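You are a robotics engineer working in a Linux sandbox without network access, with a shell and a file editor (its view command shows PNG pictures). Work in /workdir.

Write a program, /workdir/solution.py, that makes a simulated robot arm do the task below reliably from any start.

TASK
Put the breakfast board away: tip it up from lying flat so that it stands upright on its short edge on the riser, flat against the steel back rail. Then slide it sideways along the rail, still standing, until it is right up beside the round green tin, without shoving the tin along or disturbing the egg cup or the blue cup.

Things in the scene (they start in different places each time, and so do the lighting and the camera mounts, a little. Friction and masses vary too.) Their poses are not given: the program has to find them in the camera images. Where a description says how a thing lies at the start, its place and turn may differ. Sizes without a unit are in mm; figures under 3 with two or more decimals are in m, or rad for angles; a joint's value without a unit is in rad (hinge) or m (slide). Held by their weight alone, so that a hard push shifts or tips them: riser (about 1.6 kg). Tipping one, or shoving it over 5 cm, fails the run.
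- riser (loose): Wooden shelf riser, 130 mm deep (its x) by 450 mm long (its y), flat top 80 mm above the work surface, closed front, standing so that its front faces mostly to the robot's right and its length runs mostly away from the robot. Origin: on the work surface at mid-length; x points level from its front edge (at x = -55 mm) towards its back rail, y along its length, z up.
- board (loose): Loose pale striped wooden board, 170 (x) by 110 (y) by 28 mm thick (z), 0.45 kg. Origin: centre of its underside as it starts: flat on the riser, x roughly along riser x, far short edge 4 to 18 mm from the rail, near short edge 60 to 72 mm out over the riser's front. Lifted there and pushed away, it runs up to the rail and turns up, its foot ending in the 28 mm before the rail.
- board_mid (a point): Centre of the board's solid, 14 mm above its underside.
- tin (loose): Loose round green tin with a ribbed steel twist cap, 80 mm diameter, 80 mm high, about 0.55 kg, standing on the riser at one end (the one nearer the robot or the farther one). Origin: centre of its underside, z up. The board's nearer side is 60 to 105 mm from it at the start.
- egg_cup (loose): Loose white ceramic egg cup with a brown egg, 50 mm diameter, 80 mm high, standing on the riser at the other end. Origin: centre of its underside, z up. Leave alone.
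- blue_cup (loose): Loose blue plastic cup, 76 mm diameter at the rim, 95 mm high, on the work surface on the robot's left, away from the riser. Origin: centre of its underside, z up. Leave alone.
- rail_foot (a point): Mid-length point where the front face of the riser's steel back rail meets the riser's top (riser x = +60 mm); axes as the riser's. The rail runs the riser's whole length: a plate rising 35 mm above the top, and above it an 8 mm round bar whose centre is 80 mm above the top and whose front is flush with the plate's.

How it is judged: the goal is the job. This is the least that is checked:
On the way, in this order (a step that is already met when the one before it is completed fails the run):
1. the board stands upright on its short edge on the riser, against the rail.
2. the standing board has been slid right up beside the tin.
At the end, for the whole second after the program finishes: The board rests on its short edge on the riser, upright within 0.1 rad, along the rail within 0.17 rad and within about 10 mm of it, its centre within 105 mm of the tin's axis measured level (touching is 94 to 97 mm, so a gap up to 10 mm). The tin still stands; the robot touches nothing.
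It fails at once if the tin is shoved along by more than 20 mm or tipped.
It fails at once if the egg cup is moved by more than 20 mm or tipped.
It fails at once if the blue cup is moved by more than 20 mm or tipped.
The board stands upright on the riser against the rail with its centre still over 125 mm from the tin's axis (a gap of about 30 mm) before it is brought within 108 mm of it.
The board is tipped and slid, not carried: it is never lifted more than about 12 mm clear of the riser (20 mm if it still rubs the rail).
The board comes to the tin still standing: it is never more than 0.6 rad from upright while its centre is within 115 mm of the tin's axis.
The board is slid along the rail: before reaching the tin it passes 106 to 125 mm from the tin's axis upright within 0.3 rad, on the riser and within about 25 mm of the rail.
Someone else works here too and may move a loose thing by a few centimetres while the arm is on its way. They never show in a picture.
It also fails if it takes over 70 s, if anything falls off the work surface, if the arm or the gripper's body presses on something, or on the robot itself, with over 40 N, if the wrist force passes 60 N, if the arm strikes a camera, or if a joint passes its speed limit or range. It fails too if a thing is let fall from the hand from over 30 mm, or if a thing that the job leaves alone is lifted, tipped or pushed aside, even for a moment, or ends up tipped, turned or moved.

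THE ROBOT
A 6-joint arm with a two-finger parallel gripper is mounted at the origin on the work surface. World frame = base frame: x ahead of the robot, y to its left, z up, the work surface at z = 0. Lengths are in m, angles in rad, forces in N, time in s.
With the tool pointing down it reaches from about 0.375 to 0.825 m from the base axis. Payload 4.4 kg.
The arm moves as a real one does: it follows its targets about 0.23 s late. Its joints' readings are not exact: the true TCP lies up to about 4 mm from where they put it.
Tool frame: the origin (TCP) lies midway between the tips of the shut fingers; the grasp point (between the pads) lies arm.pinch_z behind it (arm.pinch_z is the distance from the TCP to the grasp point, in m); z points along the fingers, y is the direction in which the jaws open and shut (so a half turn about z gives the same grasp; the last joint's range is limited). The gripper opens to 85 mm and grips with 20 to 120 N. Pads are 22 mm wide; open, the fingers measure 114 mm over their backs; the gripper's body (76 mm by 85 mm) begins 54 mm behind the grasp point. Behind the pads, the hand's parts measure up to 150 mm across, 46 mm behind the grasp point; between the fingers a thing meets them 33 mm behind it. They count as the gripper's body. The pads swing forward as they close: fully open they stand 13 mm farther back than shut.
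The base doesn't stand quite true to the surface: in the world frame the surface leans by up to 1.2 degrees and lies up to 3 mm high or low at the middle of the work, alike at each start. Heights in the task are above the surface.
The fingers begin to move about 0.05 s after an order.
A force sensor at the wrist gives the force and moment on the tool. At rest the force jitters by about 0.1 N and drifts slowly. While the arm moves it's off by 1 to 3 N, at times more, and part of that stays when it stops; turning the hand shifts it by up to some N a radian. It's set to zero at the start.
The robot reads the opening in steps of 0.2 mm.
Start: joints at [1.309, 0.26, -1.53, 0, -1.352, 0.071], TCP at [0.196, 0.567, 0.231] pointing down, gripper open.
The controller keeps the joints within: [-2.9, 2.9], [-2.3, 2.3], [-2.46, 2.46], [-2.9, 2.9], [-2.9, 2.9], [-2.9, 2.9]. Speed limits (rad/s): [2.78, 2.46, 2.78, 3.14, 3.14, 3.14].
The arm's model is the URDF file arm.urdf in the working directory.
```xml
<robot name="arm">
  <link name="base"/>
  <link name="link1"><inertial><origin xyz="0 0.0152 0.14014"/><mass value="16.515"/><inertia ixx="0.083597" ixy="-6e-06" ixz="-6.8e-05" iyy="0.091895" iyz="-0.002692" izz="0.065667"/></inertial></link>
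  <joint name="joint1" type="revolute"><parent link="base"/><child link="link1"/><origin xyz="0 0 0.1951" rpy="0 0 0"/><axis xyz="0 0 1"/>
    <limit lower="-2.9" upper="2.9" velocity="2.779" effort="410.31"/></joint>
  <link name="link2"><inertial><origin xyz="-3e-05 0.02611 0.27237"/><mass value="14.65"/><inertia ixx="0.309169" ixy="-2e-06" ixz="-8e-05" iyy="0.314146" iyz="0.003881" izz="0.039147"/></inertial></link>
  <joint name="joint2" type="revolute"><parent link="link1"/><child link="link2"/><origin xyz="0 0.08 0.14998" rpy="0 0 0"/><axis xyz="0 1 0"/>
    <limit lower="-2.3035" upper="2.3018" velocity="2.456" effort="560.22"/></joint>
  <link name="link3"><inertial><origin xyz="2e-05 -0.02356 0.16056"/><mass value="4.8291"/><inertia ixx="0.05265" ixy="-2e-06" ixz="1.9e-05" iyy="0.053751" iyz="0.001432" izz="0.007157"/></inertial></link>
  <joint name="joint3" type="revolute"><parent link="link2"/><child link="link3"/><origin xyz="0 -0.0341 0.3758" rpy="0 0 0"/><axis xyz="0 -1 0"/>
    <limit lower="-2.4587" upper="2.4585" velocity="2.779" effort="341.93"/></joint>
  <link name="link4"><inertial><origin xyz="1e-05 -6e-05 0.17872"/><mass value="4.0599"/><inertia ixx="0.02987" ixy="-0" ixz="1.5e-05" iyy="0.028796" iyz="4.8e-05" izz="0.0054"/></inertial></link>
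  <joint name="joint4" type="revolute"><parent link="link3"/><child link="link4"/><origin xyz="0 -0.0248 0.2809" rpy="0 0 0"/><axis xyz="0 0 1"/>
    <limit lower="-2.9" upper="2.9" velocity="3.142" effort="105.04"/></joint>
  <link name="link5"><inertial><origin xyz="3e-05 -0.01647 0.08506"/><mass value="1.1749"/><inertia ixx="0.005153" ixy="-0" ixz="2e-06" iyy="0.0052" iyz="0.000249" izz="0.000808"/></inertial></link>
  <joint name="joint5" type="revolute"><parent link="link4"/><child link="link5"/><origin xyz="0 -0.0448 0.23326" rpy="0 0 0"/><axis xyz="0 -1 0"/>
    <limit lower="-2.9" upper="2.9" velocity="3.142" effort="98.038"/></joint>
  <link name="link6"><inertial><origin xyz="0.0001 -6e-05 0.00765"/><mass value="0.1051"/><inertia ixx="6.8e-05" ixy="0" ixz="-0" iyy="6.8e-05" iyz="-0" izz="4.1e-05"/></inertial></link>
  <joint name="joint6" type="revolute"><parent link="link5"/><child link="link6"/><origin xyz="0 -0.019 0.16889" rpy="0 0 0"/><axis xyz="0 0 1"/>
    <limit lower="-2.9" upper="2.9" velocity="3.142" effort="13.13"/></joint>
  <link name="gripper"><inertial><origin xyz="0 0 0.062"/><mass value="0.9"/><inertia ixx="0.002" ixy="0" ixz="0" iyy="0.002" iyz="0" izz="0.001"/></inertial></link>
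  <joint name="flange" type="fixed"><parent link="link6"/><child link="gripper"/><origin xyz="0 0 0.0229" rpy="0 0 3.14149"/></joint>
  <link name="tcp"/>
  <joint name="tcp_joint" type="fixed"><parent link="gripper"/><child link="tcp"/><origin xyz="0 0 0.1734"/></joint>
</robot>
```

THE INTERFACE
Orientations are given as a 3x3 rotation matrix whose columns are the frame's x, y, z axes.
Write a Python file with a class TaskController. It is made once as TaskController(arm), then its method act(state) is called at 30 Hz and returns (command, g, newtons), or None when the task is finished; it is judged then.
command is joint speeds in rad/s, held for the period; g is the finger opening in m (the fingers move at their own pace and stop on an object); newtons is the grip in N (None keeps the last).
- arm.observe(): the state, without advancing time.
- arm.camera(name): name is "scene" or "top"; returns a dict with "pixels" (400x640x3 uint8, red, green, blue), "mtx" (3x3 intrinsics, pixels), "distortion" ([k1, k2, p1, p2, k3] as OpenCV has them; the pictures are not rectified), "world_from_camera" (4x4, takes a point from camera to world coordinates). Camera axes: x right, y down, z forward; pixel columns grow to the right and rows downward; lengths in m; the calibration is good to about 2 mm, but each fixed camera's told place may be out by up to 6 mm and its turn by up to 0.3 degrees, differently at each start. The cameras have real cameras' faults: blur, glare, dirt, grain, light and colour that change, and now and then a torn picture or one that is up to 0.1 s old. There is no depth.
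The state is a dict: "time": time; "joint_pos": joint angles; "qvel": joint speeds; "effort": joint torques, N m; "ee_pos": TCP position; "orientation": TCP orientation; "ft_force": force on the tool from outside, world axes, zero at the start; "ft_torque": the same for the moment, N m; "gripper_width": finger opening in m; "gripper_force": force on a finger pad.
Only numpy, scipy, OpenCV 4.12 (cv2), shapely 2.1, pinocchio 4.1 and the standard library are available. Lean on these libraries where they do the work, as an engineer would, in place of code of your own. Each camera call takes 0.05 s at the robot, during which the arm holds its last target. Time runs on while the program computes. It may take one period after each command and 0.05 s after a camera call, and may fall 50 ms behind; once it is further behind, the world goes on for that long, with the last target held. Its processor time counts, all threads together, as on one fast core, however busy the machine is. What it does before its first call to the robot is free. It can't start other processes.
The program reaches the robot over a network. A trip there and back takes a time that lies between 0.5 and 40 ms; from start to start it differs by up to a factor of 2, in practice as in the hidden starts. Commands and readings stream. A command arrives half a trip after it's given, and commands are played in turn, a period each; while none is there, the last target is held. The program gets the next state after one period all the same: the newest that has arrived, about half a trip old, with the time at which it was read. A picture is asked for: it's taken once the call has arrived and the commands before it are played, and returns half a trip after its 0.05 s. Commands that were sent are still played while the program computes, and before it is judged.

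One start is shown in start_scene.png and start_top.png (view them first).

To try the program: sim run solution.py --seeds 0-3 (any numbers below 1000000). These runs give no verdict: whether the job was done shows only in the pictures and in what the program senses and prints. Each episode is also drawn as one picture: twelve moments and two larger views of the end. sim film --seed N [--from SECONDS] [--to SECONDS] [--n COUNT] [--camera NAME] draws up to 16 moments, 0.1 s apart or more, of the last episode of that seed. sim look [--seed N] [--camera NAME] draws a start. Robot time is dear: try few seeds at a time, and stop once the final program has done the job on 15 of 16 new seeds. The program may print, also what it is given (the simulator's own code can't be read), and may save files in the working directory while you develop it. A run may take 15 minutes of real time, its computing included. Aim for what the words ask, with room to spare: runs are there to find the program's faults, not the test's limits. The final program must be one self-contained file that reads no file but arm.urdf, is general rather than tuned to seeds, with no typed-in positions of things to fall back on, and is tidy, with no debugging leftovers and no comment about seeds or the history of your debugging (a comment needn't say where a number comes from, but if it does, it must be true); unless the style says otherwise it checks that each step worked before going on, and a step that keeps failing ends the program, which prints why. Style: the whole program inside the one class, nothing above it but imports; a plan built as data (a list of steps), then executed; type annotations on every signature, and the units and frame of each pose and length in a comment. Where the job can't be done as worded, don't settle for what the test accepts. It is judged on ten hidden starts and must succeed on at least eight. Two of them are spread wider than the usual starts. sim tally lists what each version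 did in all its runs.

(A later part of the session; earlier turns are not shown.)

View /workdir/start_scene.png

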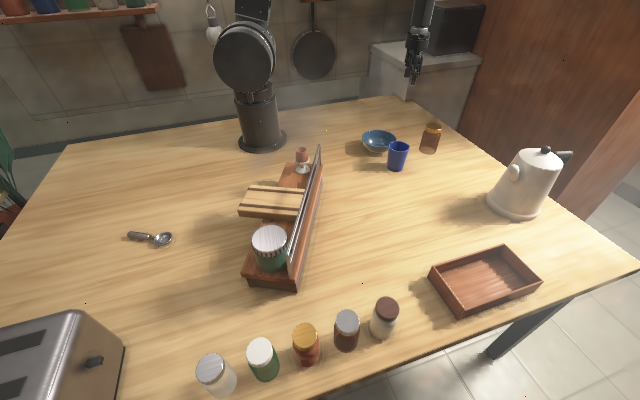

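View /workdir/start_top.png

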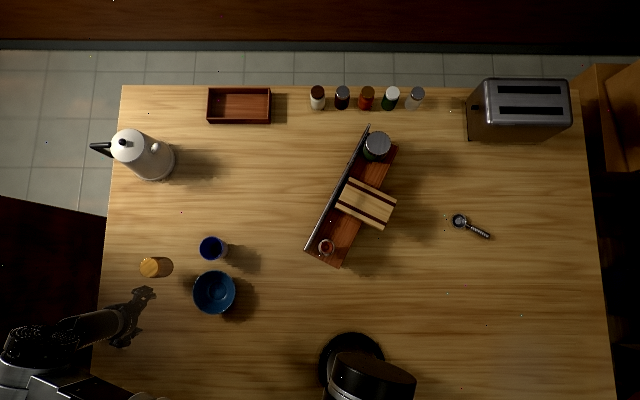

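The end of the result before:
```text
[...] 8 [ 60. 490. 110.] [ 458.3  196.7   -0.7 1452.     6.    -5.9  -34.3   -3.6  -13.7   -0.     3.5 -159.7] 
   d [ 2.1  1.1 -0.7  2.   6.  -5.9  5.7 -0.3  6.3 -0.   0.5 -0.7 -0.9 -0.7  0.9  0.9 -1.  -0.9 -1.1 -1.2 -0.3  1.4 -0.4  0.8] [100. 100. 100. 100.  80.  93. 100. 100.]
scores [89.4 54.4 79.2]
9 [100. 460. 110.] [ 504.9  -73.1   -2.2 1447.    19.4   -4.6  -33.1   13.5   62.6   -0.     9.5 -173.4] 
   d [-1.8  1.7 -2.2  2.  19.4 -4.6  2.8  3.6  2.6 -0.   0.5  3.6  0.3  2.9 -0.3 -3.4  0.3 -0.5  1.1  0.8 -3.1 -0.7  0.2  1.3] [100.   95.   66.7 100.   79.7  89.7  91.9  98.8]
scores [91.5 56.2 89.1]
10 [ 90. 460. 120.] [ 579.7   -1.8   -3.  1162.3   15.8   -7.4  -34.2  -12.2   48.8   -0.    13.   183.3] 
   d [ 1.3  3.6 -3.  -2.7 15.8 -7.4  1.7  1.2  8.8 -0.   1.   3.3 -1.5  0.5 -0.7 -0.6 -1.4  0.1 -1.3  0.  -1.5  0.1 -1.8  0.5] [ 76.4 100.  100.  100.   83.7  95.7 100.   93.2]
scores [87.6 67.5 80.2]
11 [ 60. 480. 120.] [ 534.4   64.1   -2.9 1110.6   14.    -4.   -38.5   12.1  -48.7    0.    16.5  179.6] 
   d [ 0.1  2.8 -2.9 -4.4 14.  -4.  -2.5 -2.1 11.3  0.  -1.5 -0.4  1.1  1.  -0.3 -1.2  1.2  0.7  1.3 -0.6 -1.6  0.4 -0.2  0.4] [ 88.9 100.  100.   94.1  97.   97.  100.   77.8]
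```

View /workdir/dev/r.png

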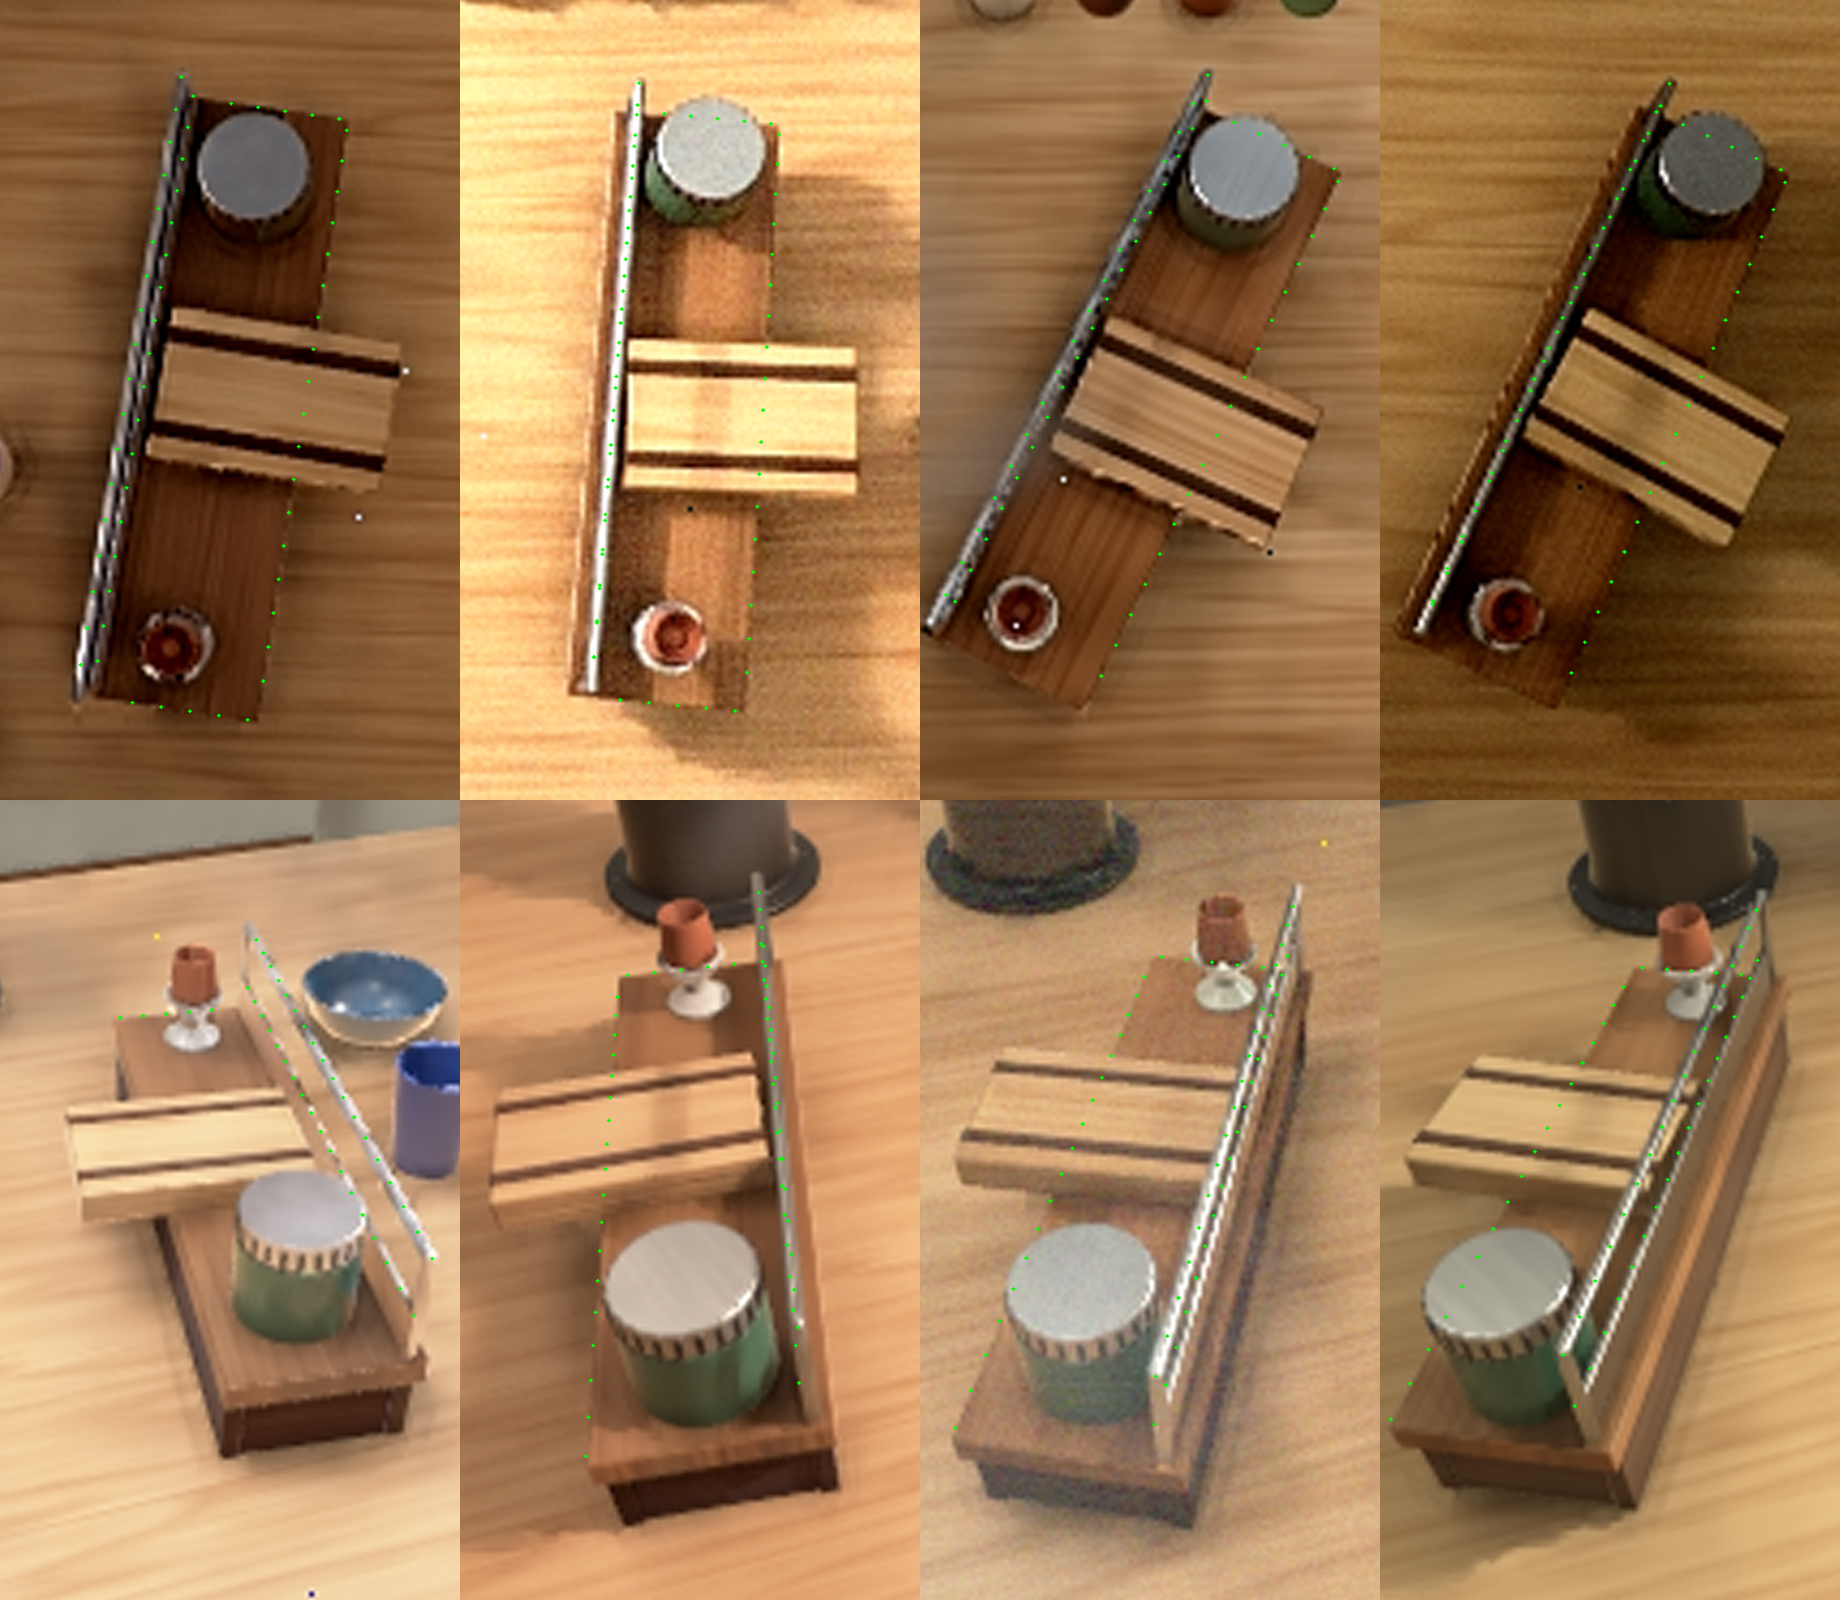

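```bash
cd /workdir; cat > solution.py <<'E'
from typing import Any, Callable, Generator

import cv2
import numpy as np
import pinocchio as pin


class TaskController:
    """Tips the board up against the riser's rail, then slides it along to the tin.

    Units are m, rad, s and N throughout. Frames:
      world  the robot's base, z up;
      riser  on the work surface at mid-length, x towards the rail, y along it, z up;
      board  at the board's centre, x from its free end to its foot, z out of its striped face;
      tin    at the centre of the tin's underside, axes as the riser's;
      tool   at the TCP, z along the fingers, y along the jaws' travel.
    """

    Command = tuple[np.ndarray, float, float]  # joint speeds (rad/s), finger opening (m), grip (N)
    Motion = Generator[Command, None, Any]

    class StepFailed(Exception):
        """A step did not work; the message says why."""

    # The things, m.
    BOARD = np.array([0.170, 0.110, 0.028])  # size along board x, y, z
    STRIPE_EDGES = (-0.040, -0.028, 0.028, 0.040)  # board y
    RISER_FRONT, RAIL_X, BAR_X = -0.055, 0.060, 0.064  # riser x
    RISER_HALF = 0.225  # riser y of either end
    RISER_TOP, BAR_Z, TIN_TOP = 0.080, 0.160, 0.160  # riser z
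    TIN_RADIUS = 0.040

    # A scene is one vector of everything that is estimated from the pictures:
    IN_RISER = slice(0, 6)  # riser x, y, z (m), yaw and lean about x and y (rad), world frame
    IN_BOARD = slice(6, 10)  # board centre x, y (m), yaw, pitch (rad; 0 is flat), riser frame
    IN_TIN = slice(10, 12)  # tin axis x, y (m), riser frame
    IN_CAMERA = {"top": slice(12, 18), "scene": slice(18, 24)}  # mount error (m, rad), camera frame
    SPREAD = np.array([0.02, 0.02, 0.004, 0.05, 0.012, 0.012,  # prior deviation of each entry
                       0.02, 0.02, 0.05, 0.05, 0.02, 0.02] + 12 * [0.003])
    PARTS = ("riser", "board", "tin", "bar")

    # The hand.
    PERIOD = 1 / 30  # s
    TOOL_IN_BOARD = np.array([[0.0, 0, 1], [-1, 0, 0], [0, -1, 0]])  # tool axes, board frame
    DEPTH = 0.034  # m, how far the TCP reaches over the board's free end
    ENTRY_PITCH = 0.3  # rad below level, which keeps the wrist clear of the work surface
    WIDE, LOOSE = 0.064, 0.044  # m, finger openings
    GRIP = 60.0  # N
    TRAVEL_Z = 0.36  # m, world z of the TCP on the way across the riser
    GAP = 0.003  # m, left between the board and the tin

    def __init__(self, arm: Any) -> None:
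        cv2.setNumThreads(1)
        self.arm = arm
        self.model = pin.buildModelFromUrdf("arm.urdf")
        self.data = self.model.createData()
        self.tcp = self.model.getFrameId("tcp")
        self.state: dict = {}
        self.joints = np.zeros(6)  # rad, the joint target that the commands so far add up to
        self.opening = self.WIDE
        self.scene = np.zeros(24)
        self.plan = [
            {"name": "find the board", "do": self._survey, "tries": 3},
            {"name": "tip the board up", "do": self._tip_up, "tries": 2},
            {"name": "find it standing", "do": self._inspect, "tries": 3},
            {"name": "slide it to the tin", "do": self._slide_to_tin, "tries": 3},
        ]
        self.routine = self._execute()

    def act(self, state: dict) -> Command | None:
        self.state = state
        return next(self.routine, None)

    def _execute(self) -> Motion:
        """Runs the plan, repeating a step that fails until its tries are used up."""
        self.joints = np.array(self.state["joint_pos"])
        for step in self.plan:
            for _ in range(step["tries"]):
                try:
                    yield from step["do"]()
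                    break
                except self.StepFailed as why:
                    print(f"Could not {step['name']}: {why}.")
            else:
                print(f"Giving up: '{step['name']}' keeps failing.")
                return
        print(f"Done: the board stands {1000 * self._gap():.1f} mm from the tin.")

    # ---------------------------------------------------------------- steps

    def _survey(self) -> Motion:
        yield from self._wait(self.PERIOD)
        self.scene = self._see_flat()

    def _tip_up(self) -> Motion:
        yield from self._line_up()
        yield from self._move(self._entry_pose(0.0), 1.5, 8.0)
        yield from self._move(self._tipping_pose(0.0), 1.5, 12.0)
        self.opening = self.LOOSE
        yield from self._follow(self._tipping_pose, 6.0, 15.0)
        yield from self._wait(0.5)
        self.scene[self.IN_BOARD] = self.RAIL_X - self.BOARD[2] / 2, self.scene[self.IN_BOARD][1], 0.0, np.pi / 2
        yield from self._stand_back()

    def _line_up(self) -> Motion:
        """Brings the fingers in front of the board's free end, following it if it was moved."""
        lifted = self._pose()
        lifted.translation[2] = self.TRAVEL_Z
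        above = self._entry_pose(0.07)
        above.translation[2] = self.TRAVEL_Z - 0.08
        self.opening = self.WIDE
        yield from self._swing(self._solve(lifted, self.joints))
        yield from self._swing(self._solve(above, self.joints))
        for _ in range(4):
            aim = self._entry_pose(0.07)
            yield from self._move(aim, 0.0, 15.0)
            yield from self._wait(0.3)
            self.scene = self._see_flat()
            if np.linalg.norm(self._entry_pose(0.07).translation - aim.translation) < 0.005:
                return
        raise self.StepFailed("the board does not stay put")

    def _inspect(self) -> Motion:
        yield from self._wait(0.3)
        self.scene = self._see_standing()

    def _slide_to_tin(self) -> Motion:
        hold = self._holding_pose()
        yield from self._swing(self._solve(hold * self._shift(0, 0, -0.06), self.joints))
        yield from self._move(hold, 1.0, 10.0)
        yield from self._wait(0.6)
        zero = self._force()
        self.opening = 0.0
        yield from self._wait(1.0)
        if abs(self.state["gripper_width"] - self.BOARD[2]) > 0.004:
            raise self.StepFailed("the board is not between the fingers")
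        yield from self._press_to_rail(zero)
        yield from self._slide(zero, self._distance_to_go())
        yield from self._press_to_rail(zero)
        self.scene[self.IN_BOARD][1] += self._distance_to_go()
        yield from self._stand_back()
        yield from self._inspect()
        if self._gap() > 0.007:
            raise self.StepFailed(f"a gap of {1000 * self._gap():.0f} mm is left")

    def _press_to_rail(self, zero: np.ndarray) -> Motion:
        axes, pose = self._riser_pose(self.scene).rotation, self._pose()
        for _ in range(150):
            force = axes.T @ (self._force() - zero)
            if force[0] < -6.0:
                break
            pose.translation += axes @ (0.004, 0, self._yielding(force)) * self.PERIOD
            yield self._command(self._solve(pose, self.joints))
        yield from self._move(pin.SE3(pose.rotation, pose.translation - 0.002 * axes[:, 0]), 0.3, 30.0)
        yield from self._wait(0.4)

    def _slide(self, zero: np.ndarray, distance: float) -> Motion:
        axes, pose = self._riser_pose(self.scene).rotation, self._pose()
        for step in np.diff(self._ramp(1.0 + abs(distance) / 0.025), prepend=0.0) * distance:
            force = axes.T @ (self._force() - zero)
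            pose.translation += axes @ (0, step, self._yielding(force) * self.PERIOD)
            yield self._command(self._solve(pose, self.joints))
        yield from self._wait(0.4)

    @staticmethod
    def _yielding(force: np.ndarray) -> float:
        return float(np.clip(0.00005 * (force[2] - 1.0), -0.002, 0.002))

    def _stand_back(self) -> Motion:
        """Lets go, and swings the arm out of the cameras' way."""
        self.opening = self.WIDE
        yield from self._wait(0.6)
        yield from self._move(self._pose() * self._shift(0, 0, -0.06), 0.8, 15.0)
        aside = self.joints.copy()
        aside[0] = min(aside[0], 0.0) - 0.6
        yield from self._swing(aside)

    # ---------------------------------------------------------------- where the hand goes

    def _hand_on(self, board: pin.SE3, offset: float) -> pin.SE3:
        """World TCP pose astride the free end of a board (world pose), `offset` m along board z."""
        return board * pin.SE3(self.TOOL_IN_BOARD, np.array([self.DEPTH - self.BOARD[0] / 2, 0, offset]))

    def _entry_pose(self, back: float) -> pin.SE3:
        """World TCP pose, tilted, around the flat board's free end, drawn `back` m along the fingers."""
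        board = self._board_pose(self.scene)
        pose = self._hand_on(board, -0.003)
        pose.rotation = board.rotation @ pin.rpy.rpyToMatrix(0, self.ENTRY_PITCH, 0) @ self.TOOL_IN_BOARD
        return pose * self._shift(0, 0, -back)

    def _tipping_pose(self, share: float) -> pin.SE3:
        """World TCP pose when `share` (0 to 1) of the tipping is done, the lower pad under the board."""
        x, y, yaw, _ = self.scene[self.IN_BOARD]
        length, _, thickness = self.BOARD
        pitch = self.ENTRY_PITCH + share * (np.pi / 2 - self.ENTRY_PITCH)
        foot_x = x + length / 2 * np.cos(yaw)
        foot_x += share * (self.RAIL_X - thickness - 0.006 - foot_x)
        foot = pin.SE3(pin.rpy.rpyToMatrix(0, pitch, yaw * (1 - share)),  # riser frame
                       np.array([foot_x, y + length / 2 * np.sin(yaw), self.RISER_TOP]))
        board = self._riser_pose(self.scene) * foot * self._shift(-length / 2, 0, thickness / 2)
        return self._hand_on(board, (self.LOOSE - thickness) / 2)

    def _holding_pose(self) -> pin.SE3:
        """World TCP pose for gripping the standing board: square to the rail and a little short of it."""
        square = self.scene.copy()
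        square[self.IN_BOARD][2:] = 0.0, np.pi / 2
        return self._hand_on(self._board_pose(square), -0.004)

    def _gap(self) -> float:
        """Level distance (m) between the standing board and the tin."""
        apart = self._board_pose(self.scene).actInv(self._tin_pose(self.scene)).translation  # board frame
        return float(np.linalg.norm(np.maximum(abs(apart[1:]) - self.BOARD[1:] / 2, 0)) - self.TIN_RADIUS)

    def _distance_to_go(self) -> float:
        """How far (m, along riser y) the board has to slide, at the rail, to stop GAP short of the tin."""
        tin_x, tin_y = self.scene[self.IN_TIN]
        across = np.clip(self.RAIL_X - self.BOARD[2] - tin_x, 0, self.TIN_RADIUS)
        beside = self.BOARD[1] / 2 + np.sqrt((self.TIN_RADIUS + self.GAP) ** 2 - across ** 2)
        apart = tin_y - self.scene[self.IN_BOARD][1]
        return float(apart - np.sign(apart) * beside)

    # ---------------------------------------------------------------- moving

    def _pose(self) -> pin.SE3:
        """World TCP pose at the present joint target."""
        pin.framesForwardKinematics(self.model, self.data, self.joints)
        return self.data.oMf[self.tcp].copy()

    def _force(self) -> np.ndarray:
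        """Force on the tool (N, world frame)."""
        return np.array(self.state["ft_force"])

    def _solve(self, goal: pin.SE3, joints: np.ndarray) -> np.ndarray:
        """Joint angles (rad), reached by small steps from `joints`, that put the TCP at `goal` (world)."""
        joints = joints.copy()
        here = self._pose().translation
        joints[0] += np.arctan2(*goal.translation[1::-1]) - np.arctan2(*here[1::-1])
        for _ in range(200):
            pin.framesForwardKinematics(self.model, self.data, joints)
            pose = self.data.oMf[self.tcp]
            error = np.r_[goal.translation - pose.translation, pin.log3(goal.rotation @ pose.rotation.T)]
            if np.linalg.norm(error) < 1e-6:
                if np.all(abs(joints) < self.model.upperPositionLimit - 0.05):
                    return joints
                break
            jacobian = pin.computeFrameJacobian(self.model, self.data, joints, self.tcp, pin.LOCAL_WORLD_ALIGNED)
            step = np.linalg.solve(jacobian.T @ jacobian + 1e-5 * np.eye(6), jacobian.T @ error)
            joints += step / max(1.0, abs(step).max() / 0.1)
        raise self.StepFailed("the place is out of the arm's reach")

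    def _command(self, joints: np.ndarray) -> Command:
        """One period's command towards `joints` (rad), well inside the speed limits."""
        speed = (joints - self.joints) / self.PERIOD
        speed /= max(1.0, np.max(abs(speed) / (0.7 * self.model.velocityLimit)))
        self.joints = self.joints + speed * self.PERIOD
        return speed, self.opening, self.GRIP

    def _ramp(self, seconds: float) -> np.ndarray:
        """Share of a smooth move that is done after each period."""
        return (1 - np.cos(np.linspace(0, np.pi, max(1, round(seconds / self.PERIOD)) + 1)[1:])) / 2

    def _wait(self, seconds: float) -> Motion:
        for _ in range(round(seconds / self.PERIOD)):
            yield self._command(self.joints)

    def _swing(self, goal: np.ndarray) -> Motion:
        """Free move to the joint angles `goal` (rad)."""
        start = self.joints
        for share in self._ramp(0.6 + 1.15 * abs(goal - start).max()):
            yield self._command(start + share * (goal - start))

    def _follow(self, path: Callable[[float], pin.SE3], seconds: float, limit: float) -> Motion:
        """Takes the TCP along `path` (share -> world pose) unless the force changes by `limit` N."""
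        zero = self._force()
        for share in self._ramp(seconds):
            if np.linalg.norm(self._force() - zero) > limit:
                raise self.StepFailed("the hand met something on its way")
            yield self._command(self._solve(path(share), self.joints))

    def _move(self, goal: pin.SE3, seconds: float, limit: float) -> Motion:
        """Straight move of the TCP to `goal` (world), taking at least `seconds`."""
        start = self._pose()
        turn, way = pin.log3(start.rotation.T @ goal.rotation), goal.translation - start.translation
        seconds = max(seconds, 0.3 + np.linalg.norm(way) / 0.15 + np.linalg.norm(turn))
        yield from self._follow(lambda share: pin.SE3(start.rotation @ pin.exp3(share * turn),
                                                      start.translation + share * way), seconds, limit)

    # ---------------------------------------------------------------- the scene's geometry

    @staticmethod
    def _shift(x: float, y: float, z: float, yaw: float = 0.0) -> pin.SE3:
        """A move (m) and a turn about z (rad), in the frame of the pose that it follows."""
        return pin.SE3(pin.rpy.rpyToMatrix(0, 0, yaw), np.array([x, y, z], float))

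    @staticmethod
    def _yaw(pose: pin.SE3) -> float:
        return float(np.arctan2(pose.rotation[1, 0], pose.rotation[0, 0]))

    @staticmethod
    def _apply(pose: pin.SE3, points: np.ndarray) -> np.ndarray:
        """Points (m) given in the frame `pose`, in that frame's parent."""
        return points @ pose.rotation.T + pose.translation

    def _riser_pose(self, scene: np.ndarray) -> pin.SE3:
        """World pose of the riser frame."""
        x, y, z, yaw, lean_x, lean_y = scene[self.IN_RISER]
        return pin.SE3(pin.exp3(np.array([lean_x, lean_y, 0.0])), np.array([x, y, z])) * self._shift(0, 0, 0, yaw)

    def _board_pose(self, scene: np.ndarray) -> pin.SE3:
        """World pose of the board frame, the board resting on the riser."""
        x, y, yaw, pitch = scene[self.IN_BOARD]
        z = self.RISER_TOP + (self.BOARD[0] * abs(np.sin(pitch)) + self.BOARD[2] * abs(np.cos(pitch))) / 2
        return self._riser_pose(scene) * pin.SE3(pin.rpy.rpyToMatrix(0, pitch, yaw), np.array([x, y, z]))

    def _tin_pose(self, scene: np.ndarray) -> pin.SE3:
        """World pose of the tin frame."""
        return self._riser_pose(scene) * self._shift(*scene[self.IN_TIN], self.RISER_TOP)

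    def _part_poses(self, scene: np.ndarray) -> dict[str, pin.SE3]:
        """World pose of the frame in which each part's outline is given."""
        riser = self._riser_pose(scene)
        return {"riser": riser, "bar": riser, "board": self._board_pose(scene), "tin": self._tin_pose(scene)}

    def _camera_pose(self, view: dict, scene: np.ndarray) -> pin.SE3:
        """World pose of a view's camera, its mount error included."""
        error = scene[self.IN_CAMERA[view["name"]]]
        return pin.SE3(view["world_from_camera"]) * pin.SE3(pin.exp3(error[3:]), error[:3])

    def _project(self, view: dict, scene: np.ndarray, pose: pin.SE3, points: np.ndarray) -> np.ndarray:
        """Pixels of points (m) given in the frame `pose` (world). Much faster than cv2.projectPoints."""
        local = self._apply(self._camera_pose(view, scene).actInv(pose), points)
        x, y = local[..., 0] / local[..., 2], local[..., 1] / local[..., 2]
        k1, k2, p1, p2, k3 = view["distortion"]
        r2 = x * x + y * y
        radial = 1 + r2 * (k1 + r2 * (k2 + r2 * k3))
        bent = np.stack([x * radial + 2 * p1 * x * y + p2 * (r2 + 2 * x * x),
                         y * radial + 2 * p2 * x * y + p1 * (r2 + 2 * y * y)], -1)
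        return bent * np.diag(view["mtx"])[:2] + view["mtx"][:2, 2]

    # ---------------------------------------------------------------- seeing: rough search

    def _view(self, name: str) -> dict:
        """A camera's calibration with a denoised picture; channels: brightness, redness, blueness."""
        shots = [self.arm.camera(name) for _ in range(4)]
        stack = np.stack([shot["pixels"] for shot in shots]).astype(np.float32)
        trimmed = (stack.sum(0) - stack.max(0) - stack.min(0)) / (len(shots) - 2)
        image = cv2.transform(np.log(trimmed + 15), np.array([[0.2, 0.2, 0.2], [1, -1, 0], [-0.5, -0.5, 1]]))
        return {**shots[0], "name": name, "image": image, "smooth": cv2.GaussianBlur(image, (0, 0), 0.8)}

    def _see_flat(self) -> np.ndarray:
        """The scene, with the board lying on the riser."""
        views, scene = [self._view(name) for name in self.IN_CAMERA], np.zeros(24)
        board = self._find_board(views[0], scene)
        riser = self._find_riser(views, scene, board * self._shift(0.036, 0, 0))
        local = riser.actInv(board)
        scene[self.IN_RISER] = *riser.translation, self._yaw(riser), 0.0, 0.0
        scene[self.IN_BOARD] = *local.translation[:2], self._yaw(local), 0.0
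        scene[self.IN_TIN] = self._find_tin(views[0], scene)
        return self._refine(views, scene)

    def _see_standing(self) -> np.ndarray:
        """The scene, with the board standing near where it was left."""
        views, scene = [self._view(name) for name in self.IN_CAMERA], self.scene.copy()
        scene[self.IN_TIN] = self._find_tin(views[0], scene)
        return self._refine(views, scene)

    def _find_board(self, top: dict, scene: np.ndarray) -> pin.SE3:
        """Level world pose, on the work surface, under the flat board; found by its two stripes."""
        _, y = self._grid(0.084, 0.052, 0.004)
        stripes = cv2.GaussianBlur(1.0 * (abs(abs(y) - np.abs(self.STRIPE_EDGES).mean()) > 0.007), (0, 0), 0.7)
        cues = [(top, self.RISER_TOP + self.BOARD[2], stripes, self._bright_score)]
        workspace = [self._shift(0.55, 0, 0, yaw) for yaw in np.arange(0.5, 2.4, 0.06)]
        _, rough = self._search(cues, scene, workspace, (0.3, 0.3), 0.004)
        nearby = [rough * self._shift(0, 0, 0, yaw) for yaw in np.linspace(-0.06, 0.06, 9)]
        score, board = self._search(cues, scene, nearby, (0.012, 0.012), 0.004)
        if score < 0.6:
            raise self.StepFailed("no flat board is in sight")
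        return board

    def _find_riser(self, views: list[dict], scene: np.ndarray, near: pin.SE3) -> pin.SE3:
        """Level world pose of the riser close to `near` (world); found by its rim and its steel bar."""
        cell = 0.004
        x, y = self._grid(self.BAR_X, self.RISER_HALF, cell)
        bar = 1.0 * (abs(x - self.BAR_X) < cell / 2)
        front = (abs(x - self.RISER_FRONT) < cell / 2) & (abs(y) > self.BOARD[1] / 2)
        ends = (abs(y) > self.RISER_HALF - cell) & (x > self.RISER_FRONT)
        cues = [(views[0], self.RISER_TOP, np.dstack([front, -np.sign(y) * ends]), self._rim_score)]
        cues += [(view, self.BAR_Z, bar, self._bar_score) for view in views]
        turns = [near * self._shift(0, 0, 0, yaw) for yaw in np.linspace(-0.3, 0.3, 31)]
        return self._search(cues, scene, turns, (0.045, 0.08), cell)[1]

    def _find_tin(self, top: dict, scene: np.ndarray) -> np.ndarray:
        """Riser x, y (m) of the tin; found by its round grey cap."""
        x, y = self._grid(0.048, 0.048, 0.003)
        cap = cv2.GaussianBlur(1.0 * (np.hypot(x, y) < self.TIN_RADIUS), (0, 0), 1.0)
        riser = self._riser_pose(scene)
        score, tin = self._search([(top, self.TIN_TOP, cap, self._grey_score)], scene, [riser],
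                                  (0.04, self.RISER_HALF), 0.003)
        if score < 0.55:
            raise self.StepFailed("the tin is not in sight")
        return riser.actInv(tin).translation[:2]

    def _search(self, cues: list[tuple], scene: np.ndarray, poses: list[pin.SE3],
                reach: tuple[float, float], cell: float) -> tuple[float, pin.SE3]:
        """Best score and world pose within `reach` (m, along their own x and y) of any of `poses`.

        A cue is a view, the height (m) of a plane onto which that view is rectified at `cell` m
        a pixel, a template, and the function that scores the template on the rectified picture.
        """
        rows, cols = cues[0][2].shape[:2]
        x, y = self._grid(reach[0] + cols // 2 * cell, reach[1] + rows // 2 * cell, cell)
        plane = np.stack([x, y, np.zeros_like(x)], -1)
        found = []
        for pose in poses:
            total = sum(score(self._sample(view["smooth"], self._project(view, scene, pose, plane + (0, 0, z))),
                              template.astype(np.float32)) for view, z, template, score in cues)
            _, best, _, (col, row) = cv2.minMaxLoc(total)
            found.append((best, pose * self._shift(*plane[row + rows // 2, col + cols // 2])))
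        return max(found, key=lambda item: item[0])

    @staticmethod
    def _grid(half_x: float, half_y: float, cell: float) -> tuple[np.ndarray, ...]:
        """x and y (m) of a grid centred on zero."""
        nx, ny = round(half_x / cell), round(half_y / cell)
        return np.meshgrid(np.arange(-nx, nx + 1) * cell, np.arange(-ny, ny + 1) * cell)

    @staticmethod
    def _sample(image: np.ndarray, pixels: np.ndarray) -> np.ndarray:
        return cv2.remap(image, pixels.astype(np.float32), None, cv2.INTER_CUBIC, borderMode=cv2.BORDER_REPLICATE)

    @staticmethod
    def _bright_score(patch: np.ndarray, template: np.ndarray) -> np.ndarray:
        return cv2.matchTemplate(patch[..., 0], template, cv2.TM_CCOEFF_NORMED)

    @staticmethod
    def _grey_score(patch: np.ndarray, template: np.ndarray) -> np.ndarray:
        return cv2.matchTemplate(patch[..., 2] - patch[..., 1], template, cv2.TM_CCOEFF_NORMED)

    @staticmethod
    def _rim_score(patch: np.ndarray, template: np.ndarray) -> np.ndarray:
        """How well the picture turns redder and darker along the template's arrows (up to 2)."""
        slope = np.dstack(np.gradient(patch[..., 1] - 0.5 * patch[..., 0])[::-1])
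        slope /= np.linalg.norm(slope, axis=-1, keepdims=True) + 0.02
        return 2 * cv2.matchTemplate(slope, template, cv2.TM_CCORR) / abs(template).sum()

    @staticmethod
    def _bar_score(patch: np.ndarray, template: np.ndarray) -> np.ndarray:
        """How much greyer the picture is on the template's line than beside it (up to 1)."""
        grey = patch[..., 2] - patch[..., 1]
        ridge = grey - (np.roll(grey, 3, axis=1) + np.roll(grey, -3, axis=1)) / 2
        return cv2.matchTemplate(ridge / (abs(ridge) + 0.15), template, cv2.TM_CCORR) / template.sum()

    # ---------------------------------------------------------------- seeing: outline fit

    @staticmethod
    def _line(start: Any, end: Any) -> np.ndarray:
        """A straight edge (m) cut into pieces of about 25 mm, six points to a piece."""
        count = max(1, round(np.linalg.norm(np.subtract(end, start)) / 0.025))
        return np.linspace(start, end, 6 * count + 4)[2:-2].reshape(count, 6, 3)

    def _riser_outline(self, eye: np.ndarray) -> list[np.ndarray]:
        """Edges of the riser's top that stand against the background, seen from `eye` (m, riser frame)."""
        front, half, top = self.RISER_FRONT, self.RISER_HALF, self.RISER_TOP
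        sides = [(eye[0] > front - 0.05 * eye[2], (front, -half, top), (front, half, top)),
                 (eye[1] > -half, (front, -half, top), (self.RAIL_X, -half, top)),
                 (eye[1] < half, (front, half, top), (self.RAIL_X, half, top))]
        return [self._line(start, end) for skyline, start, end in sides if skyline]

    def _board_outline(self, eye: np.ndarray, focal: float) -> list[np.ndarray]:
        """The board's edges and stripes that show distinctly from `eye` (m, board frame); focal in pixels."""
        half, lines = self.BOARD / 2, []
        for along, a, b in ((0, 1, 2), (1, 2, 0), (2, 0, 1)):
            for side_a, side_b in ((-1, -1), (-1, 1), (1, -1), (1, 1)):
                faces = np.array([(side_a * eye[a] - half[a]) * self.BOARD[b],
                                  (side_b * eye[b] - half[b]) * self.BOARD[a]]) * focal / (eye @ eye)  # widths, pixels
                if faces.max() > 3 and not 0.7 < faces.min() < 3:
                    ends = np.zeros((2, 3))
                    ends[:, along] = -half[along], half[along]
                    ends[:, [a, b]] = side_a * half[a], side_b * half[b]
                    lines.append(self._line(*ends))
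        if eye[2] > 0.3 * np.linalg.norm(eye):
            lines += [self._line((-half[0], y, half[2]), (half[0], y, half[2])) for y in self.STRIPE_EDGES]
        return lines

    def _tin_outline(self, eye: np.ndarray) -> list[np.ndarray]:
        """The tin's cap if `eye` (m, tin frame) is overhead, or else its silhouette."""
        up = np.array([0, 0, self.TIN_TOP - self.RISER_TOP])
        angle = np.arctan2(eye[1], eye[0]) + np.linspace(0, 2 * np.pi, 72, endpoint=False).reshape(12, 6)
        circle = self.TIN_RADIUS * np.stack([np.cos(angle), np.sin(angle), np.zeros_like(angle)], -1)
        if eye[2] > 2 * np.hypot(*eye[:2]):
            return [circle + up]
        flanks = [self._line(foot, foot + 0.75 * up) for foot in 0.97 * circle[[3, 9], 0]]
        return [circle[3:9] + up, 0.95 * circle[[10, 11, 0, 1]], *flanks]  # the body is slimmer than the cap

    @staticmethod
    def _behind(eye: np.ndarray, points: np.ndarray, box: pin.SE3, half: Any) -> np.ndarray:
        """Which points (m, world) a box (world pose, half sizes in m) hides, or nearly, from `eye` (world)."""
        start = (points - box.translation) @ box.rotation
        ray, half = box.actInv(eye) - start, np.add(half, 0.003)
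        a, b = (-half - start) / ray, (half - start) / ray
        return np.maximum(np.minimum(a, b).max(-1), 0) < np.maximum(a, b).min(-1)

    def _visible_outlines(self, view: dict, scene: np.ndarray) -> dict[str, np.ndarray]:
        """Each part's outline pieces (m, the part's frame) that no other part hides."""
        eye, poses = self._camera_pose(view, scene).translation, self._part_poses(scene)
        outlines = {
            "riser": self._riser_outline(poses["riser"].actInv(eye)),
            "board": self._board_outline(poses["board"].actInv(eye), view["mtx"][0, 0]),
            "tin": self._tin_outline(poses["tin"].actInv(eye)),
            "bar": [self._line((self.BAR_X, -self.RISER_HALF, self.BAR_Z), (self.BAR_X, self.RISER_HALF, self.BAR_Z))],
        }
        boxes = {
            "plate": (poses["riser"] * self._shift(0.062, 0, 0.098), (0.003, self.RISER_HALF, 0.018)),
            "bar": (poses["riser"] * self._shift(self.BAR_X, 0, self.BAR_Z), (0.005, self.RISER_HALF, 0.005)),
            "board": (poses["board"], self.BOARD / 2),
            "tin": (poses["tin"] * self._shift(0, 0, 0.04), (0.036, 0.036, 0.04)),
        }
        visible = {}
        for part, lines in outlines.items():
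            pieces = np.concatenate(lines)
            world = self._apply(poses[part], pieces)
            hidden = np.any([self._behind(eye, world, *box) for name, box in boxes.items() if name != part], (0, 2))
            if not hidden.all():
                visible[part] = pieces[~hidden]
        return visible

    def _match(self, view: dict, scene: np.ndarray, reach: float) -> list[dict]:
        """For each outline piece, the clearest edge in the picture up to `reach` pixels to either side."""
        poses, matches = self._part_poses(scene), []
        offsets = np.arange(-reach - 2, reach + 2.01, 0.25)  # pixels
        for part, pieces in self._visible_outlines(view, scene).items():
            pixels = self._project(view, scene, poses[part], pieces)
            tangent = np.gradient(pixels, axis=1)
            normal = tangent[..., ::-1] * (1, -1) / np.linalg.norm(tangent, axis=-1, keepdims=True)
            across = (pixels[:, :, None] + normal[:, :, None] * offsets[:, None]).reshape(-1, len(offsets), 2)
            profile = self._sample(view["image"], across).reshape(len(pieces), 6, -1, 3).mean(1)
            if part == "bar":  # too thin for two edges: it shows as a grey line
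                grey = profile[..., 2] - profile[..., 1]
                contrast = np.maximum(grey[:, 8:-8] - (grey[:, :-16] + grey[:, 16:]) / 2, 0)
            else:
                contrast = np.linalg.norm(profile[:, 10:-6] - profile[:, 6:-10], axis=-1)
            inner, where = contrast[:, 1:-1], offsets[9:-9]
            peaks = inner * (inner >= np.maximum(contrast[:, :-2], contrast[:, 2:]))
            best = np.argmax(peaks * np.exp(-(where / reach) ** 2), axis=1)
            matches.append({"view": view, "part": part, "points": pieces[:, 3], "normal": normal[:, 3],
                            "target": pixels[:, 3] + normal[:, 3] * where[best, None],
                            "weight": np.minimum(peaks[np.arange(len(best)), best] / 0.1, 1)})
        return matches

    def _misfit(self, scene: np.ndarray, matches: list[dict]) -> np.ndarray:
        """Distance (pixels) of each outline piece from the edge that it was matched to."""
        poses = self._part_poses(scene)
        return np.concatenate([((self._project(m["view"], scene, poses[m["part"]], m["points"]) - m["target"])
                                * m["normal"]).sum(-1) for m in matches])

    def _refine(self, views: list[dict], scene: np.ndarray) -> np.ndarray:
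        """Fits the scene's outlines to the edges in all views, and checks that each part is borne out."""
        prior, spread = np.zeros_like(scene), self.SPREAD.copy()
        placed = [0, 1, 3, 6, 7, 8, 10, 11]
        prior[placed] = scene[placed]
        prior[9] = np.pi / 2 * (scene[9] > 0.5)
        spread[9] = 0.05 if prior[9] else 1e-4
        for reach in (5, 4, 3, 2, 2):
            matches = [m for view in views for m in self._match(view, scene, reach)]
            weight, misfit = np.concatenate([m["weight"] for m in matches]), self._misfit(scene, matches)
            jacobian = np.stack([self._misfit(scene + nudge, matches) - misfit for nudge in np.diag(spread) / 1e3], 1) * 1e3
            step = np.zeros(len(scene))
            for scale in np.geomspace(reach, reach / 5, 8):
                trust = 3 * weight / (1 + ((misfit + jacobian @ step) / scale) ** 2) ** 2
                step = -np.linalg.solve(jacobian.T * trust @ jacobian + np.eye(len(scene)),
                                        jacobian.T * trust @ misfit + (scene - prior) / spread)
            scene = scene + step * spread
        agrees = weight * (abs(self._misfit(scene, matches)) < 0.8)
        parts = np.concatenate([[m["part"]] * len(m["weight"]) for m in matches])
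        self.support = {part: round(agrees[parts == part].mean(), 2) for part in self.PARTS}; self.matches = matches
        return scene
E
cat > dev/kin.py <<'E'
import sys; sys.path.insert(0,'.')
import numpy as np, pinocchio as pin
from solution import TaskController as C
np.set_printoptions(precision=2,suppress=True,linewidth=200)
for x,y,yaw in [(.53,0,1.3),(.42,.22,1.75),(.42,-.15,.9),(.68,.2,1.7),(.68,-.15,.9),(.68,.2,.9),(.68,-.15,1.7),(.42,-.15,1.7),(.42,.22,.9)]:
    c=C(None); sc=np.zeros(24); sc[:12]=x,y,0,yaw,0,0,-.036,0,0,0,.01,.17
    c._see_flat=lambda: sc.copy(); c._see_standing=lambda: c.scene.copy()
    st={'joint_pos':np.array([1.309,.26,-1.53,0,-1.352,.071]),'ft_force':np.zeros(3),'gripper_width':.028}
    Q=[];V=[];Z=[];W=[]
    while (r:=c.act(st)) is not None:
        Q.append(c.joints);V.append(r[0]);p=c._pose();Z.append(p.translation.copy());W.append([c.data.oMi[5].translation[2]])
    Q,V,Z=map(np.array,(Q,V,Z))
    cross=Z[:200][(Z[:200,1]<y+.15)&(Z[:200,1]>y-.1)&(Z[:200,0]>.2)]
    print((x,y,yaw),len(Q)/30,Q.min(0),Q.max(0),abs(V).max(0),'wrist z',np.min(W).round(2),'cross',Z[35:150,2].min().round(3))
E
python3 dev/kin.py
```

```text
Done: the board stands 3.0 mm from the tin.
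(0.53, 0, 1.3) 41.733333333333334 [-0.86 -0.07 -1.9  -0.   -1.92 -0.91] [ 1.31  0.82 -1.32  1.02 -1.26  0.56] [1.1  0.32 0.39 0.51 0.45 0.4 ] wrist z 0.21 cross 0.147
Done: the board stands 3.0 mm from the tin.
(0.42, 0.22, 1.75) 43.03333333333333 [-0.6  -0.21 -2.03 -0.   -1.93 -0.99] [ 1.31  0.74 -1.32  0.98 -1.26  0.63] [1.06 0.35 0.39 0.57 0.45 0.48] wrist z 0.21 cross 0.112
Done: the board stands 3.0 mm from the tin.
(0.42, -0.15, 0.9) 41.6 [-1.34 -0.28 -2.09 -0.   -1.94 -1.03] [ 1.31  0.7  -1.32  0.96 -1.26  0.68] [1.14 0.36 0.39 0.4  0.45 0.46] wrist z 0.21 cross 0.245
Done: the board stands 3.0 mm from the tin.
(0.68, 0.2, 1.7) 42.0 [-0.6   0.23 -1.53 -0.   -1.97 -0.61] [ 1.31  1.22 -0.76  1.14 -1.35  0.36] [1.04 0.47 0.39 0.71 0.45 0.28] wrist z 0.21 cross 0.112
Done: the board stands 3.0 mm from the tin.
(0.68, -0.15, 0.9) 41.166666666666664 [-0.97  0.23 -1.53 -0.   -1.71 -0.74] [ 1.31  0.89 -1.04  1.22 -1.23  0.68] [1.11 0.31 0.39 0.57 0.45 0.39] wrist z 0.21 cross 0.169
Done: the board stands 3.0 mm from the tin.
(0.68, 0.2, 0.9) 42.1 [-0.6   0.05 -2.1  -0.   -1.6  -0.96] [ 1.31  0.72 -0.9   1.63 -0.81  1.16] [1.06 0.49 0.45 0.81 0.45 0.71] wrist z 0.21 cross 0.112
Could not tip the board up: the place is out of the arm's reach.
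Could not tip the board up: the place is out of the arm's reach.
Giving up: 'tip the board up' keeps failing.
(0.68, -0.15, 1.7) 1.5 [ 1.31  0.23 -1.53 -0.   -1.6   0.07] [ 1.31  0.26 -1.32  0.   -1.35  0.07] [0.   0.06 0.39 0.   0.45 0.  ] wrist z 0.6 cross 0.36
Done: the board stands 3.0 mm from the tin.
(0.42, -0.15, 1.7) 41.06666666666667 [-0.9  -0.48 -2.22 -0.   -2.4  -0.99] [ 1.31  1.24 -0.74  0.81 -1.31  0.07] [1.11 0.39 0.39 0.41 0.45 0.41] wrist z 0.21 cross 0.152
Could not tip the board up: the place is out of the arm's reach.
Could not tip the board up: the place is out of the arm's reach.
Giving up: 'tip the board up' keeps failing.
(0.42, 0.22, 0.9) 1.5 [ 1.31  0.23 -1.53 -0.   -1.6   0.07] [ 1.31  0.26 -1.32  0.   -1.35  0.07] [0.   0.06 0.39 0.   0.45 0.  ] wrist z 0.6 cross 0.36
```

```bash
cd /workdir; python3 - <<'E'
s=open('solution.py').read()
s=s.replace('''        above = self._entry_pose(0.07)
        above.translation[2] = self.TRAVEL_Z - 0.08
''','''        above = self._tipping_pose(0.4) * self._shift(0, 0, -0.14)
''')
open('solution.py','w').write(s)
E
python3 dev/kin.py | grep -v Done
cat > dev/wrap.py <<'E'


import pickle, time, sys
_Base = TaskController
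class _Arm:
    def __init__(s, arm): s.arm=arm; s.shots=[]; s.pinch_z=arm.pinch_z
    def camera(s, n):
        r=s.arm.camera(n); s.shots.append((n,r)); return r
    def observe(s): return s.arm.observe()
class TaskController(_Base):
    def __init__(self, arm):
        super().__init__(_Arm(arm)); self.log=[]; self.looks=[]
    def _refine(self, views, scene, *a, **k):
        rec={'t':self.state['time'],'shots':self.arm.shots,'init':scene.copy(),'q':self.joints.copy()}; self.arm.shots=[]; self.looks.append(rec)
        r=super()._refine(views, scene, *a, **k); rec['scene']=r.copy()
        print('t%.1f'%self.state['time'], np.round(r[:12]*1000).astype(int).tolist(), [float(x) for x in getattr(self,'support',{}).values()])
        return r
    def act(self, state):
        r=super().act(state)
        g=self.routine; names=[]
        while g is not None and hasattr(g,'gi_code'): names.append(g.gi_code.co_name); g=g.gi_yieldfrom
        self.log.append((state,self.joints.copy(),self._pose().translation.copy(),'/'.join(names[1:]),self.scene[3]))
        if r is None:
            key=self.looks[0]['shots'][0][1]['world_from_camera'][0,3] if self.looks else 0
            pickle.dump({'log':self.log,'looks':self.looks,'left':self.arm.shots},open('data/run_%.5f.pkl'%key,'wb')); print('log %.5f'%key)
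        return r
E
cat > dev/go.sh <<'E'
cd /workdir; cat solution.py dev/wrap.py > dev/logged.py; sim run dev/logged.py --seeds $1
E
cat > dev/plot.py <<'E'
import sys,pickle,numpy as np,cv2
out=[]
for key in sys.argv[1:]:
    L=pickle.load(open(f'data/run_{key}.pkl','rb'))['log']
    t=np.array([l[0]['time'] for l in L]); yaw=L[-1][4]; R=np.array([[np.cos(yaw),np.sin(yaw),0],[-np.sin(yaw),np.cos(yaw),0],[0,0,1]])
    F=np.array([R@l[0]['ft_force'] for l in L]); im=np.full((400,1900,3),255,np.uint8); X=(t/t[-1]*1860+30)
    for v in range(-20,21,5): cv2.line(im,(30,200-v*9),(1900,200-v*9),(220,)*3); cv2.putText(im,str(v),(0,204-v*9),0,.4,(0,0,0))
    for s in range(0,int(t[-1]),2): cv2.putText(im,str(s),(int(s/t[-1]*1860+30),395),0,.4,(0,0,0))
    k=0
    for i in range(1,len(L)):
        if L[i][3]!=L[i-1][3]: cv2.line(im,(int(X[i]),0),(int(X[i]),380),(200,)*3); cv2.putText(im,'/'.join(L[i][3].split('/')[1:3]).replace('_',''),(int(X[i]),12+12*(k%5)),0,.36,(0,0,0)); k+=1
    for j,c in enumerate([(0,0,255),(0,160,0),(255,0,0)]): cv2.polylines(im,[np.c_[X,200-9*F[:,j]].astype(np.int32)],False,c,1,cv2.LINE_AA)
    out.append(im)
cv2.imwrite('dev/p.png',np.vstack(out))
E
time bash dev/go.sh 0
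```

```text
(0.53, 0, 1.3) 42.1 [-0.86 -0.07 -1.9  -0.   -1.77 -0.91] [ 1.31  0.82 -1.32  1.02 -1.26  0.56] [1.08 0.51 0.39 0.38 0.45 0.4 ] wrist z 0.21 cross 0.173
(0.42, 0.22, 1.75) 43.4 [-0.6  -0.21 -2.03 -0.   -1.76 -0.99] [ 1.31  0.74 -1.32  0.98 -1.26  0.63] [1.03 0.56 0.39 0.44 0.45 0.43] wrist z 0.21 cross 0.124
(0.42, -0.15, 0.9) 41.93333333333333 [-1.34 -0.28 -2.09 -0.   -1.75 -1.03] [ 1.31  0.7  -1.32  0.96 -1.26  0.68] [1.13 0.58 0.39 0.33 0.45 0.46] wrist z 0.21 cross 0.246
(0.68, 0.2, 1.7) 42.4 [-0.6   0.23 -1.53 -0.   -1.88 -0.61] [ 1.31  1.22 -0.76  1.11 -1.35  0.36] [1.02 0.43 0.39 0.49 0.45 0.27] wrist z 0.21 cross 0.119
(0.68, -0.15, 0.9) 41.5 [-0.97  0.23 -1.53 -0.   -1.61 -0.74] [ 1.31  0.89 -1.04  1.22 -1.23  0.68] [1.1  0.44 0.39 0.4  0.45 0.43] wrist z 0.21 cross 0.187
(0.68, 0.2, 0.9) 42.3 [-0.6  -0.11 -2.09 -0.   -1.6  -0.96] [ 1.31  0.72 -0.9   1.63 -0.81  1.16] [1.01 0.57 0.4  0.65 0.45 0.95] wrist z 0.21 cross 0.118
Could not tip the board up: the place is out of the arm's reach.
Could not tip the board up: the place is out of the arm's reach.
Giving up: 'tip the board up' keeps failing.
(0.68, -0.15, 1.7) 1.5 [ 1.31  0.23 -1.53 -0.   -1.6   0.07] [ 1.31  0.26 -1.32  0.   -1.35  0.07] [0.   0.06 0.39 0.   0.45 0.  ] wrist z 0.6 cross 0.36
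(0.42, -0.15, 1.7) 41.56666666666667 [-0.89 -0.48 -2.22 -0.   -2.25 -0.99] [ 1.31  1.24 -0.74  0.69 -1.31  0.07] [1.09 0.52 0.39 0.25 0.45 0.47] wrist z 0.21 cross 0.196
Could not tip the board up: the place is out of the arm's reach.
Could not tip the board up: the place is out of the arm's reach.
Giving up: 'tip the board up' keeps failing.
(0.42, 0.22, 0.9) 1.5 [ 1.31  0.23 -1.53 -0.   -1.6   0.07] [ 1.31  0.26 -1.32  0.   -1.35  0.07] [0.   0.06 0.39 0.   0.45 0.  ] wrist z 0.6 cross 0.36
seed 0: ran (37.3 s, 0.53 s of it while the program computed)
  peaks (forces smoothed over 0.04 s; joint_speed as a share of its limit): {'wrist_N': 41.1, 'joint_speed': 0.39}
  printed:
    t0.0 [536, 9, 0, 1104, 15, 3, -33, 14, 32, 0, 11, -165] [0.9800000190734863, 0.949999988079071, 0.9100000262260437, 0.8199999928474426]
    t6.9 [535, 9, 0, 1103, 17, 3, -33, 13, 32, 0, 11, -166] [0.949999988079071, 0.9399999976158142, 0.8299999833106995, 0.8799999952316284]
    t20.2 [537, 10, 1, 1105, 17, 0, 47, 18, 14, 1552, 11, -164] [0.9700000286102295, 0.7200000286102295, 0.9100000262260437, 0.75]
    t35.5 [537, 10, 1, 1105, 15, -1, 40, -71, 54, 1572, 11, -165] [0.949999988079071, 0.8399999737739563, 0.8999999761581421, 0.9100000262260437]
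    Done: the board stands 2.5 mm from the tin.
    log 0.32832
seed 0 drawn, picture: /workdir/pics/film_13_0.png
1 run

real	1m10.514s
user	0m0.040s
sys	0m0.020s
```

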